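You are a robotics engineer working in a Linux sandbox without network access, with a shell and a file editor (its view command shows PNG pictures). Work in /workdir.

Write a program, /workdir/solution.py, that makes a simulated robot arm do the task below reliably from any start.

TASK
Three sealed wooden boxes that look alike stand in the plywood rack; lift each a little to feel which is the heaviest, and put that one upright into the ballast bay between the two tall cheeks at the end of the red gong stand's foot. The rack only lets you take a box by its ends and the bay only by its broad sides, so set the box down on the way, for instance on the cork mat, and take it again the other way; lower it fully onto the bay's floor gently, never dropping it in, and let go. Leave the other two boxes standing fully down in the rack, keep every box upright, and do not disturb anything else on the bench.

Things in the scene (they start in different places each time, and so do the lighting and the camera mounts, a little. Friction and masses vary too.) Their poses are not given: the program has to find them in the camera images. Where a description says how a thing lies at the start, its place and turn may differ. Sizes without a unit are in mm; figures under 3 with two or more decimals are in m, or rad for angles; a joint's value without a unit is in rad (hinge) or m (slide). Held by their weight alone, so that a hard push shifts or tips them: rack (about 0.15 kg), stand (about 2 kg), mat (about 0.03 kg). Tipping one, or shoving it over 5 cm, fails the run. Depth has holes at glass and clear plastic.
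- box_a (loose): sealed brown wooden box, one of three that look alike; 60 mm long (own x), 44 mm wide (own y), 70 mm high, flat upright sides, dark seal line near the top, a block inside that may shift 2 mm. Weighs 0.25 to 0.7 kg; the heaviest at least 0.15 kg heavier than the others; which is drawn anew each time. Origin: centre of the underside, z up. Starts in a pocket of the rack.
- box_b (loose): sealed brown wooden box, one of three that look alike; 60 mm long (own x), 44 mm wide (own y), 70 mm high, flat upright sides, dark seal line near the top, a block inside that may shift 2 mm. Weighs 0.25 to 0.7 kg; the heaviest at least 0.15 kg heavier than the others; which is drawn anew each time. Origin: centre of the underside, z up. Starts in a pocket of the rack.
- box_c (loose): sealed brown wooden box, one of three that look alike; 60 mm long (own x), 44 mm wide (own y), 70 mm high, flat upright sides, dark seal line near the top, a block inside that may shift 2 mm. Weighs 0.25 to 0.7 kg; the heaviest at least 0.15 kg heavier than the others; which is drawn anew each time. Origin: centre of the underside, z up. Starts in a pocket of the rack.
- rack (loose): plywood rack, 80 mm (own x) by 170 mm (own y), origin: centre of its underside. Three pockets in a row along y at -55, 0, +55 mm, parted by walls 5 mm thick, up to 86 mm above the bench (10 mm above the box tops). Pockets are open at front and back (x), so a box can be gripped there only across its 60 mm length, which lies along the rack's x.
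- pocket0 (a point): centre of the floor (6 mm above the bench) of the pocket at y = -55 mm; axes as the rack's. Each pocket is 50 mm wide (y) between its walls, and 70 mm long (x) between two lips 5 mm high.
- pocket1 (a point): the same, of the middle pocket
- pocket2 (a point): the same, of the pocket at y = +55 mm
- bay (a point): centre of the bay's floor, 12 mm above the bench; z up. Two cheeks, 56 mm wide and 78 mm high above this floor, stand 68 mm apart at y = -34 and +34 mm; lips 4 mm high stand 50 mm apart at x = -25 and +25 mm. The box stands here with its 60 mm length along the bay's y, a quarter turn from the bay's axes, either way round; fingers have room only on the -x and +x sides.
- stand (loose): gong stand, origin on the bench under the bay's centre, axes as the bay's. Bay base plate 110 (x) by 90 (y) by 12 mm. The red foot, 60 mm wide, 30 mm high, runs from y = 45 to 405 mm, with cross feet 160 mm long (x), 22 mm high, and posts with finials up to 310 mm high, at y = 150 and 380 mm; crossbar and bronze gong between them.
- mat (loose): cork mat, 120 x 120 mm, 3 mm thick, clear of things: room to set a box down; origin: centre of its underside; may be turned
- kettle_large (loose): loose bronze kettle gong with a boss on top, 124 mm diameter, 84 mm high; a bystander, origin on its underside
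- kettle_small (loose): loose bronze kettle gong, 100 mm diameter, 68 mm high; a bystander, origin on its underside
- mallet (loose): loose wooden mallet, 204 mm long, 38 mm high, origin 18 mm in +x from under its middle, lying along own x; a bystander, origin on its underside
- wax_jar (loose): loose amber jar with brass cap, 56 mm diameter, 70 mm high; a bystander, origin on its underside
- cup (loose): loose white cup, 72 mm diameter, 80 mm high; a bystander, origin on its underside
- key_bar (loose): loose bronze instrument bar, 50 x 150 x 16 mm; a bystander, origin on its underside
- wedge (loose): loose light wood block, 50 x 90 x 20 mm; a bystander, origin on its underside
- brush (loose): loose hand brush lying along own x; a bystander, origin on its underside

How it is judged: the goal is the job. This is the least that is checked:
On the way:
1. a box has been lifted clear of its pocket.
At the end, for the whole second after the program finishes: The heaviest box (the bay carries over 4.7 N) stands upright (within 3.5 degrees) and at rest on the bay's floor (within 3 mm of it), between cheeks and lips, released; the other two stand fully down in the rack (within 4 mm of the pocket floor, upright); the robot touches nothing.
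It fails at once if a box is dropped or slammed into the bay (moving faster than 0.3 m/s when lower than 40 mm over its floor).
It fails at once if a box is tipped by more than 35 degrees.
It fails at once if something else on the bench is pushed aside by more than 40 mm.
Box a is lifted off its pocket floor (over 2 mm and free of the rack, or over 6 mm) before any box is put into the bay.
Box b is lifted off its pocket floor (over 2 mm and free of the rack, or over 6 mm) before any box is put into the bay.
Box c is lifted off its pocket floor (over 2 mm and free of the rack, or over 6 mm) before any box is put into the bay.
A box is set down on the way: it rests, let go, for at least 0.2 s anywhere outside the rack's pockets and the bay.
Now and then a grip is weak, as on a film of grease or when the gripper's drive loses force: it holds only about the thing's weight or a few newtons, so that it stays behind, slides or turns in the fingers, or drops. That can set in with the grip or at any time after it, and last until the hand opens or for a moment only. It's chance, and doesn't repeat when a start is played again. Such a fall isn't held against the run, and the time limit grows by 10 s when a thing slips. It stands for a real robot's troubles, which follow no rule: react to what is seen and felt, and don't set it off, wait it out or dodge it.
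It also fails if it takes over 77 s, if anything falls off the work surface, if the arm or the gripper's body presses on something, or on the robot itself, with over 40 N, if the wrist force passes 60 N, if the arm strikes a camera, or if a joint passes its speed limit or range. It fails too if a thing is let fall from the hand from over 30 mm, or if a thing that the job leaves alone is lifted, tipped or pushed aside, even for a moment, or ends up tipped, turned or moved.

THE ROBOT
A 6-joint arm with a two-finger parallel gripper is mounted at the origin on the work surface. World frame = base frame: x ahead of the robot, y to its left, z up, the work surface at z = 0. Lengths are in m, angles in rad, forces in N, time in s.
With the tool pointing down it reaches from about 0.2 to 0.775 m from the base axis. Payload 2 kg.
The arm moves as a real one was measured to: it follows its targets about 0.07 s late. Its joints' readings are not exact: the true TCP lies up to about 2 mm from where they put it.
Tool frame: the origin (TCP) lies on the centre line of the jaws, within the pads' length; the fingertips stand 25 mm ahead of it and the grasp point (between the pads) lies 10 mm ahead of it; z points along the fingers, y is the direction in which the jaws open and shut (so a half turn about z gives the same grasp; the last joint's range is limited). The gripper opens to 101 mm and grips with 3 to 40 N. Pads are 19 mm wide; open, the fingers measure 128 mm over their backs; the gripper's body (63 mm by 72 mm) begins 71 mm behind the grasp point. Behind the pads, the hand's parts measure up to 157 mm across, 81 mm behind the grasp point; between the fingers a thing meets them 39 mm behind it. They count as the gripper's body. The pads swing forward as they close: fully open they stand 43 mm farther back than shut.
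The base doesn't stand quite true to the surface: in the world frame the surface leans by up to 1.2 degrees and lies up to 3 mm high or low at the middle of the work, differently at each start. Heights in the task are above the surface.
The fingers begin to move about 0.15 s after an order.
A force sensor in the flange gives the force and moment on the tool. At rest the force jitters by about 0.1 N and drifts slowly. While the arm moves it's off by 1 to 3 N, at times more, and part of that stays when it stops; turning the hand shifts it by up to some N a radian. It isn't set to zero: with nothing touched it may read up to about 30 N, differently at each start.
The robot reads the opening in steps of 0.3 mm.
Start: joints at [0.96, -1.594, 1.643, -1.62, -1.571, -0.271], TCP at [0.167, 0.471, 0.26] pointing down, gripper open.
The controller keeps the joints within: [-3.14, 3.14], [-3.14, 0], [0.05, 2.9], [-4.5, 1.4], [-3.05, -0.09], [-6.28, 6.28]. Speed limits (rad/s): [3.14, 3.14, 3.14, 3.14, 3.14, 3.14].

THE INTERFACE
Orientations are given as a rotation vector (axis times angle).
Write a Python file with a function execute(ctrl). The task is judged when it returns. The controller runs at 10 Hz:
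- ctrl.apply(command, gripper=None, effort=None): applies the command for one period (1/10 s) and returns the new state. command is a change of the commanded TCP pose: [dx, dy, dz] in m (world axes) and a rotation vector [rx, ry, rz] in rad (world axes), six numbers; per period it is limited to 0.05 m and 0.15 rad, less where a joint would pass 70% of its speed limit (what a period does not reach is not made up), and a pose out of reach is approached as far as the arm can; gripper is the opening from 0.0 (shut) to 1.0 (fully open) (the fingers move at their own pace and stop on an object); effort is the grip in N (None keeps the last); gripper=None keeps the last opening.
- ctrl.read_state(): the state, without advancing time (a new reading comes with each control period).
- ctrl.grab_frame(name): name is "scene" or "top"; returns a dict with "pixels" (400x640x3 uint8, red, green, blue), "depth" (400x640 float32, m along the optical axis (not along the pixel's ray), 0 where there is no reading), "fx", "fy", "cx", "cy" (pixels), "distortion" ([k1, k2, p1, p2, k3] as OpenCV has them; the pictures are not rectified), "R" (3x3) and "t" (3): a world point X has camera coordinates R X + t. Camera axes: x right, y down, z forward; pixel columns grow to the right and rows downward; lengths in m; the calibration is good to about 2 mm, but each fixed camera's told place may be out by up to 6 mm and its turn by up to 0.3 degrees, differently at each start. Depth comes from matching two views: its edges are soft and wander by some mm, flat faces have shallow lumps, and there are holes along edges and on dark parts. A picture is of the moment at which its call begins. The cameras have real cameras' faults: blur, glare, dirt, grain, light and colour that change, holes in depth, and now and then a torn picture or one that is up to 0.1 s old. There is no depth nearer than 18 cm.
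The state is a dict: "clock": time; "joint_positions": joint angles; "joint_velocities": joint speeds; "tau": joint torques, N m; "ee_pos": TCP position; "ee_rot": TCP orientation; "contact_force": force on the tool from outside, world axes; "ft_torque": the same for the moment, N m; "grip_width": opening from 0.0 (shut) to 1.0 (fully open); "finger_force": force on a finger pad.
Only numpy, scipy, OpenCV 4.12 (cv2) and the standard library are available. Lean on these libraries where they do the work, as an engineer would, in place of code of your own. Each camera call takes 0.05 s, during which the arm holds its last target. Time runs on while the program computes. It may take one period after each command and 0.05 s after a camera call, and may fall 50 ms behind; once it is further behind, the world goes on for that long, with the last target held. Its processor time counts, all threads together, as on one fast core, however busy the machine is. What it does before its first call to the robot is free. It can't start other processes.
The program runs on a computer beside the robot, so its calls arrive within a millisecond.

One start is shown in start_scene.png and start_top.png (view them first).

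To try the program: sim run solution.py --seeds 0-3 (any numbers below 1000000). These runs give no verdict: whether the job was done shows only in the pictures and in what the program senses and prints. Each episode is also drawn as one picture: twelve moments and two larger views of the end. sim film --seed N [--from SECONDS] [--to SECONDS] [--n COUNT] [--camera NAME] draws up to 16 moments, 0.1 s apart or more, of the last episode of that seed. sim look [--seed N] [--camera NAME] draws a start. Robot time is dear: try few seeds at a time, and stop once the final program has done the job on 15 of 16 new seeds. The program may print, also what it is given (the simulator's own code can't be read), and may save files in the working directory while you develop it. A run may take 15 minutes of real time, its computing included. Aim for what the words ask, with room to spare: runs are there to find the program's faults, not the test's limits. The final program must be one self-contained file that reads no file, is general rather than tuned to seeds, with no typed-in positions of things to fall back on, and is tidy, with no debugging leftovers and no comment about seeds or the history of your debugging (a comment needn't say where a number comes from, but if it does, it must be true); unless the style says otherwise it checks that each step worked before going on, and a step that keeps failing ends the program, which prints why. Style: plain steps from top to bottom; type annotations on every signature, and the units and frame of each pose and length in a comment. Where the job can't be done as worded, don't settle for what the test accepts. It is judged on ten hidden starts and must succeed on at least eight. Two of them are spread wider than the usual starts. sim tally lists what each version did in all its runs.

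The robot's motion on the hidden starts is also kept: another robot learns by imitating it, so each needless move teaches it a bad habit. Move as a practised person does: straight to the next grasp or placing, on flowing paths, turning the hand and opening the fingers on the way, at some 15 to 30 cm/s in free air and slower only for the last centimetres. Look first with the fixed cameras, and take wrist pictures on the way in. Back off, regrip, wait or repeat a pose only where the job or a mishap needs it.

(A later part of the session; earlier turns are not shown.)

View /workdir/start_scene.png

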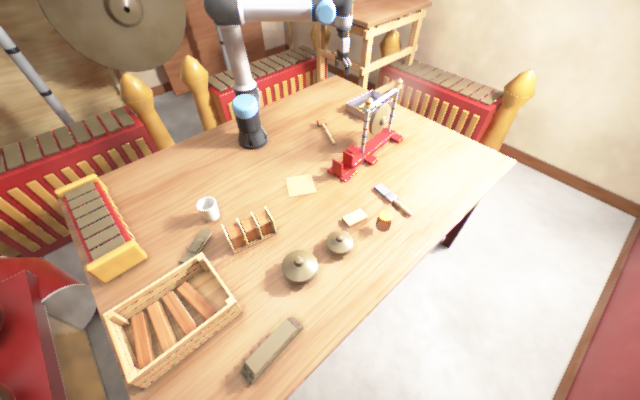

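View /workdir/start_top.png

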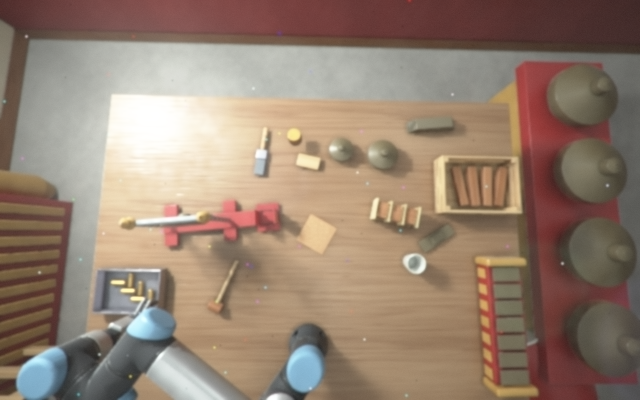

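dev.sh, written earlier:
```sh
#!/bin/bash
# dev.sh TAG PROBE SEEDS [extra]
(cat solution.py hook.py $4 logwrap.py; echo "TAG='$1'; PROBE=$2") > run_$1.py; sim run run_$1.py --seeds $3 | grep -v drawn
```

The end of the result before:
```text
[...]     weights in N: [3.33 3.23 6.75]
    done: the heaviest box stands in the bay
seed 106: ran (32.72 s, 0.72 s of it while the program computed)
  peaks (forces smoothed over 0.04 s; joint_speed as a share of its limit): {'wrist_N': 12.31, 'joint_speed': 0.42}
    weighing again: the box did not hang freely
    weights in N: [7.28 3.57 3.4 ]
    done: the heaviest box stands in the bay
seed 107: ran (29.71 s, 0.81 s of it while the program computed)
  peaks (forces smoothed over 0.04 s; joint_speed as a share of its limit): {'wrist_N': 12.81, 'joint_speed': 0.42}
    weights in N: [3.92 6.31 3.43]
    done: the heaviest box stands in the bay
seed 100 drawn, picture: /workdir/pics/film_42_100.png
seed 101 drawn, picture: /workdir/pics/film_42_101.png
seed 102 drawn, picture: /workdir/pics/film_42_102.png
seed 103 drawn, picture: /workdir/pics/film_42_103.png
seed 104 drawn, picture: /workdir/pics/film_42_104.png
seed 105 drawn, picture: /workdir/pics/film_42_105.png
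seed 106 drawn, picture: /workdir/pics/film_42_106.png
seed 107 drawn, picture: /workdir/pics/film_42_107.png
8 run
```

```bash
cd /workdir; sim run solution.py --seeds 108-115 | grep -v 'printed:\|drawn'; cat > ends.py <<'E'
import cv2,glob,numpy as np
for name,seeds in(('o.png',range(100,108)),('o2.png',range(108,116))):
    ims=[]
    for s in seeds:
        im=cv2.imread(glob.glob(f'pics/film_*_{s}.png')[0]); a=cv2.resize(im[760:1040,780:1060],None,fx=1.7,fy=1.7,interpolation=cv2.INTER_CUBIC)
        b=cv2.resize(im[40:180,90:230],a.shape[1::-1],interpolation=cv2.INTER_CUBIC); cv2.putText(b,str(s),(5,25),0,.8,(255,255,255),2); ims.append(np.hstack([b,a]))
    cv2.imwrite(name,np.vstack([np.hstack(ims[i:i+2]) for i in range(0,8,2)]))
E
python ends.py
```

View /workdir/o.png

View /workdir/o2.png

```text
seed 108: ran (30.36 s, 0.86 s of it while the program computed)
  peaks (forces smoothed over 0.04 s; joint_speed as a share of its limit): {'wrist_N': 14.81, 'joint_speed': 0.42}
    weights in N: [7.1  4.11 3.94]
    done: the heaviest box stands in the bay
seed 109: ran (27.39 s, 0.69 s of it while the program computed)
  peaks (forces smoothed over 0.04 s; joint_speed as a share of its limit): {'wrist_N': 13.04, 'joint_speed': 0.42}
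    weights in N: [4.29 3.06 6.99]
    done: the heaviest box stands in the bay
seed 110: ran (30.46 s, 0.76 s of it while the program computed)
  peaks (forces smoothed over 0.04 s; joint_speed as a share of its limit): {'wrist_N': 15.01, 'joint_speed': 0.42}
    weights in N: [3.5  7.08 4.08]
    done: the heaviest box stands in the bay
seed 111: ran (29.75 s, 0.85 s of it while the program computed)
  peaks (forces smoothed over 0.04 s; joint_speed as a share of its limit): {'wrist_N': 14.26, 'joint_speed': 0.42}
    weights in N: [3.55 6.19 3.47]
    done: the heaviest box stands in the bay
seed 112: ran (30.02 s, 0.72 s of it while the program computed)
  peaks (forces smoothed over 0.04 s; joint_speed as a share of its limit): {'wrist_N': 8.93, 'joint_speed': 0.42}
    weights in N: [6.3  4.6  4.29]
    done: the heaviest box stands in the bay
seed 113: ran (30.57 s, 0.87 s of it while the program computed)
  peaks (forces smoothed over 0.04 s; joint_speed as a share of its limit): {'wrist_N': 10.18, 'joint_speed': 0.42}
    weights in N: [4.06 6.15 3.72]
    done: the heaviest box stands in the bay
seed 114: ran (30.47 s, 1.07 s of it while the program computed)
  peaks (forces smoothed over 0.04 s; joint_speed as a share of its limit): {'wrist_N': 10.05, 'joint_speed': 0.42}
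    weights in N: [5.8  3.63 3.91]
    done: the heaviest box stands in the bay
seed 115: ran (33.89 s, 1.49 s of it while the program computed)
  peaks (forces smoothed over 0.04 s; joint_speed as a share of its limit): {'wrist_N': 14.68, 'joint_speed': 0.42}
    weights in N: [2.59 7.39 3.54]
    the box landed 4.8 mm high; feeling for the lips
    done: the heaviest box stands in the bay
8 run
```

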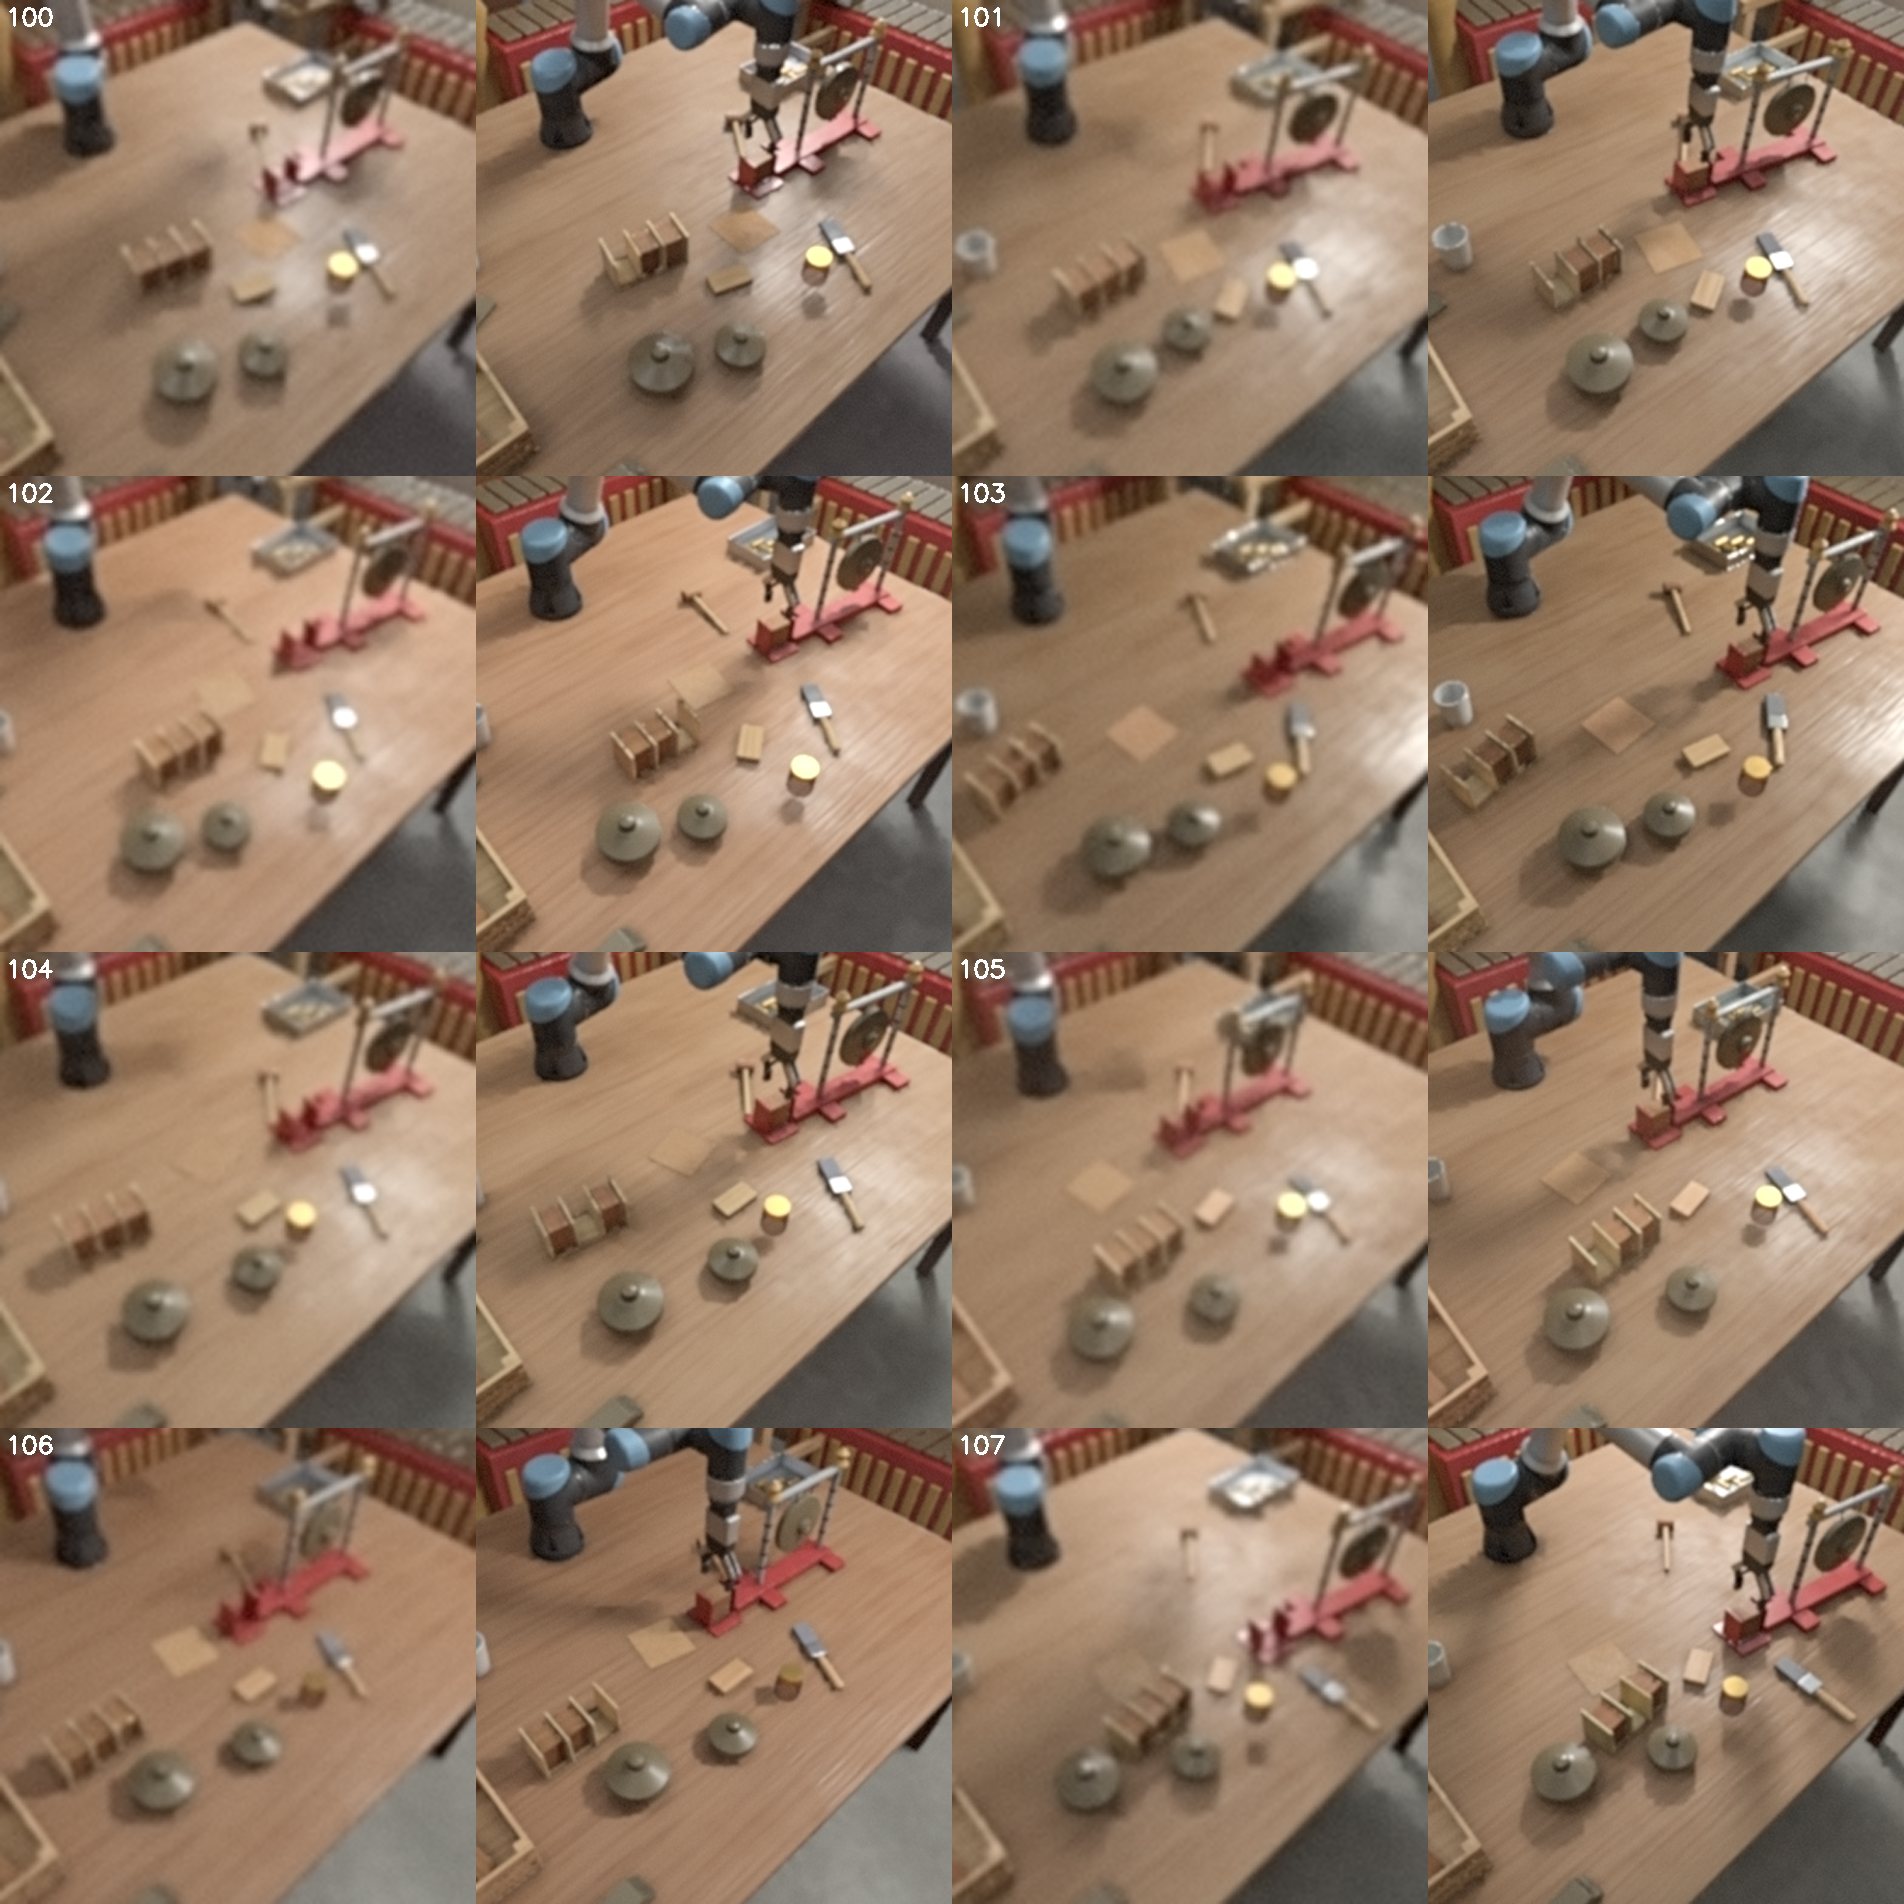

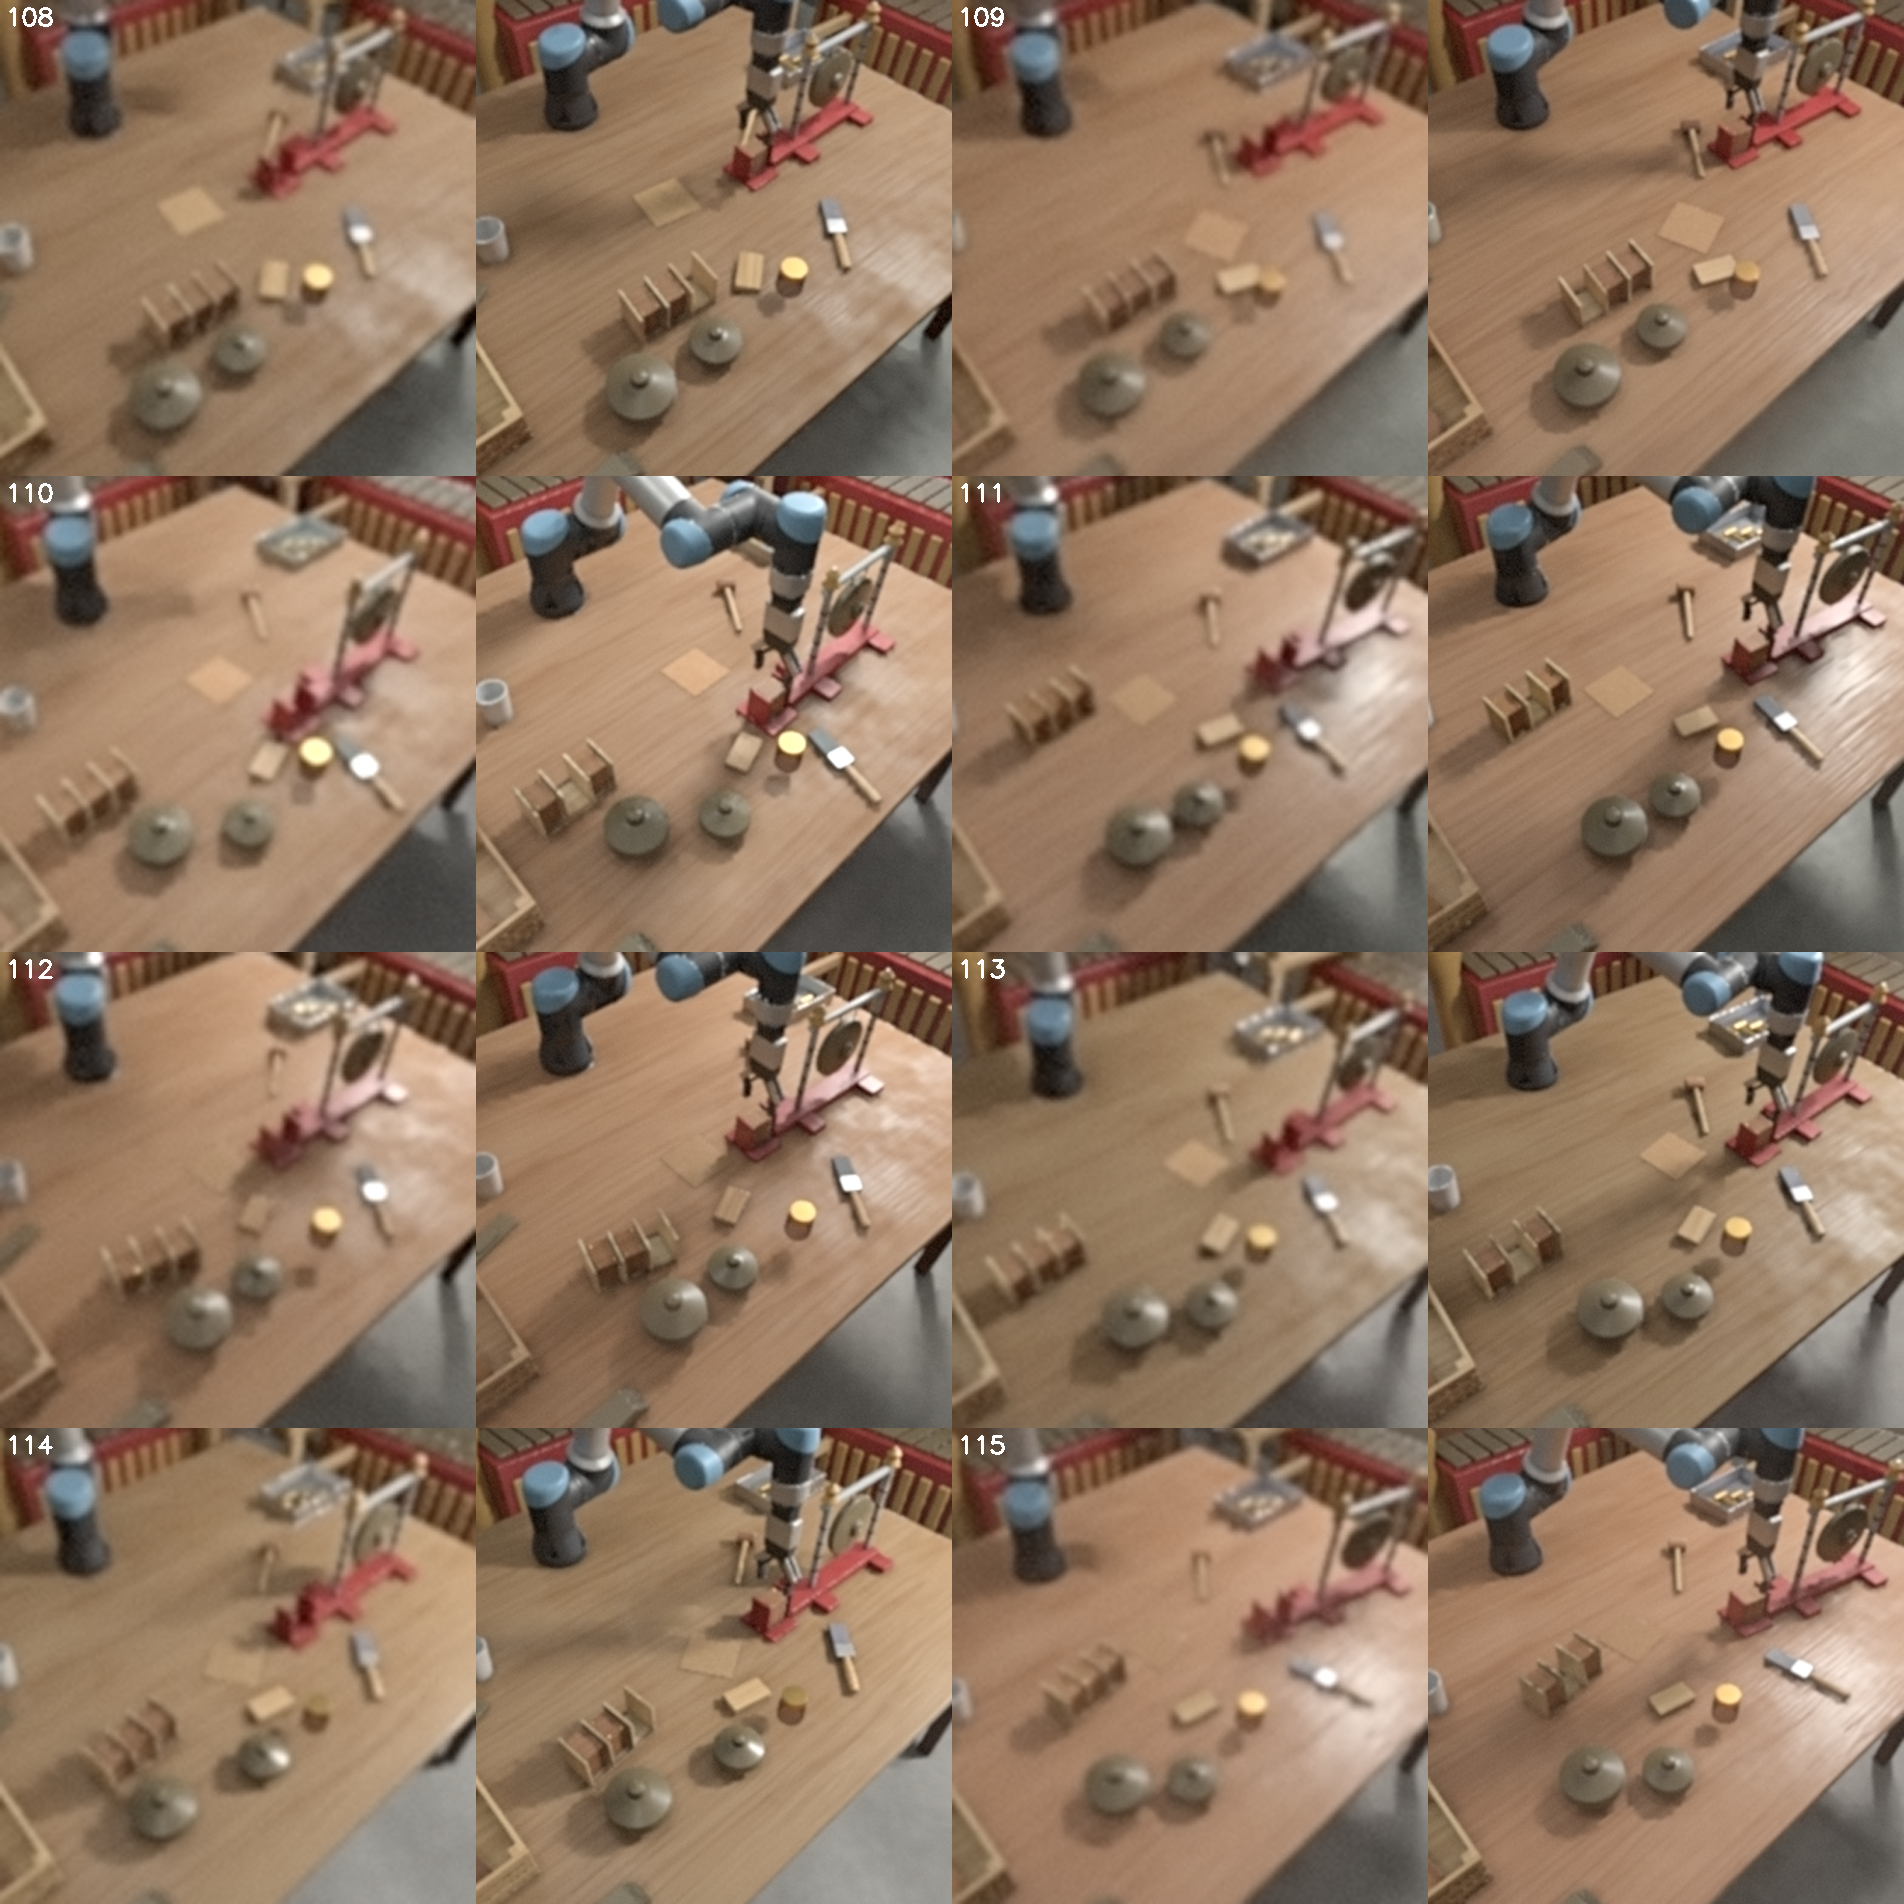

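```bash
cd /workdir; sim tally | tail -8; rm -rf data __pycache__ run_*.py inj* t[0-9]*.py v[0-9].py x[12].py c_*.png o*.png all_*.png l[234] p.out sol_dbg.py per.py lib.py rec.py grab.py hook.py logwrap.py dev.sh plot.py traj.py ends.py; ls; grep -nE 'open\(|seed|pickle|debug' solution.py; tail -32 solution.py
```

```text
version 7, run_i2.py: 1 runs, on seeds 21; peak wrist force 21 N, highest fall 2 mm, largest shift of a thing to be left alone 277 mm
version 8, run_i3.py: 1 runs, on seeds 22; peak wrist force 4 N, highest fall 72 mm, largest shift of a thing to be left alone 280 mm
version 9, run_i4.py: 1 runs, on seeds 23; peak wrist force 24 N, highest fall 38 mm, largest shift of a thing to be left alone 427 mm
version 10, run_i4.py: 1 runs, on seeds 26; peak wrist force 4 N, highest fall 83 mm, largest shift of a thing to be left alone 268 mm
version 11, run_i1.py: 1 runs, on seeds 20; peak wrist force 14 N, highest fall 2 mm, largest shift of a thing to be left alone 339 mm
version 12, run_i2.py: 1 runs, on seeds 24; peak wrist force 11 N, highest fall 71 mm, largest shift of a thing to be left alone 550 mm
version 13, run_i3.py: 1 runs, on seeds 25; peak wrist force 26 N, highest fall 22 mm, largest shift of a thing to be left alone 417 mm
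version 14, solution.py as it stands: 16 runs, on seeds 100-115; peak wrist force 18 N, highest fall 2 mm, largest shift of a thing to be left alone 702 mm
pics
solution.py
start_scene.png
start_top.png

def move_to_bay(arm: Arm, scene: Scene, pocket: Array, weight: float) -> None:
    """Take the box from its pocket to the bay by way of the mat, picking up again after a mishap."""
    box, troubled = pocket, False  # box: the pose at which it last stood
    for _ in range(TRIES + 1):
        try:
            if troubled:
                box = recover(arm, scene, box, pocket, weight)
            if box is pocket or not has_room(scene, box, BOX_WIDTH):
                if not arm.held_width:
                    take(arm, scene, box, BOX_LENGTH)
                box = set_on_mat(arm, scene, weight)
            take(arm, scene, box, BOX_WIDTH)
            put_in_bay(arm, scene, box, weight)
            leave_box(arm, scene)
            return
        except Mishap as mishap:
            print(f"mishap: {mishap}")
            troubled = True
    raise Stop("the box could not be brought into the bay")


def execute(ctrl: Any) -> None:
    """Do the job, or print why it had to end."""
    try:
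        scene = survey(ctrl)
        arm = Arm(ctrl, scene)
        pocket, weight = find_heaviest(arm, scene)
        move_to_bay(arm, scene, pocket, weight)
        print("done: the heaviest box stands in the bay")
    except Stop as reason:
        print(f"stopped: {reason}")
```

```bash
cd /workdir; sim tally; sim tally --help
```

```text
versions 1-2: 10 runs
version 3, run_x2.py: 1 runs, on seeds 1; peak wrist force 45 N, highest fall 1 mm, largest shift of a thing to be left alone 497 mm
version 4, run_x2.py: 3 runs, on seeds 3-5; peak wrist force 17 N, highest fall 1 mm, largest shift of a thing to be left alone 531 mm
version 5, run_a.py: 12 runs, on seeds 8-19; peak wrist force 22 N, highest fall 2 mm, largest shift of a thing to be left alone 643 mm
version 6, run_i1.py: 1 runs, on seeds 20; peak wrist force 14 N, highest fall 2 mm, largest shift of a thing to be left alone 340 mm
version 7, run_i2.py: 1 runs, on seeds 21; peak wrist force 21 N, highest fall 2 mm, largest shift of a thing to be left alone 277 mm
version 8, run_i3.py: 1 runs, on seeds 22; peak wrist force 4 N, highest fall 72 mm, largest shift of a thing to be left alone 280 mm
version 9, run_i4.py: 1 runs, on seeds 23; peak wrist force 24 N, highest fall 38 mm, largest shift of a thing to be left alone 427 mm
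version 10, run_i4.py: 1 runs, on seeds 26; peak wrist force 4 N, highest fall 83 mm, largest shift of a thing to be left alone 268 mm
version 11, run_i1.py: 1 runs, on seeds 20; peak wrist force 14 N, highest fall 2 mm, largest shift of a thing to be left alone 339 mm
version 12, run_i2.py: 1 runs, on seeds 24; peak wrist force 11 N, highest fall 71 mm, largest shift of a thing to be left alone 550 mm
version 13, run_i3.py: 1 runs, on seeds 25; peak wrist force 26 N, highest fall 22 mm, largest shift of a thing to be left alone 417 mm
version 14, solution.py as it stands: 16 runs, on seeds 100-115; peak wrist force 18 N, highest fall 2 mm, largest shift of a thing to be left alone 702 mm
usage: sim tally [-h] [program]

positional arguments:
  program

options:
  -h, --help  show this help message and exit
```

```bash
cd /workdir; (cat solution.py; cat <<'E'

def execute(ctrl):
    s=survey(ctrl); print('pocket-to-bay mm',[round(apart(p,s.bay)*1e3) for p in s.pockets])
E
) > look_only.py; sim run look_only.py --seeds 103,110 | grep 'seed\|pocket'; rm look_only.py
```

```text
seed 103: ran (2.7 s, 0.8 s of it while the program computed)
    pocket-to-bay mm [584, 635, 686]
seed 110: ran (2.47 s, 0.57 s of it while the program computed)
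    pocket-to-bay mm [413, 467, 520]
```

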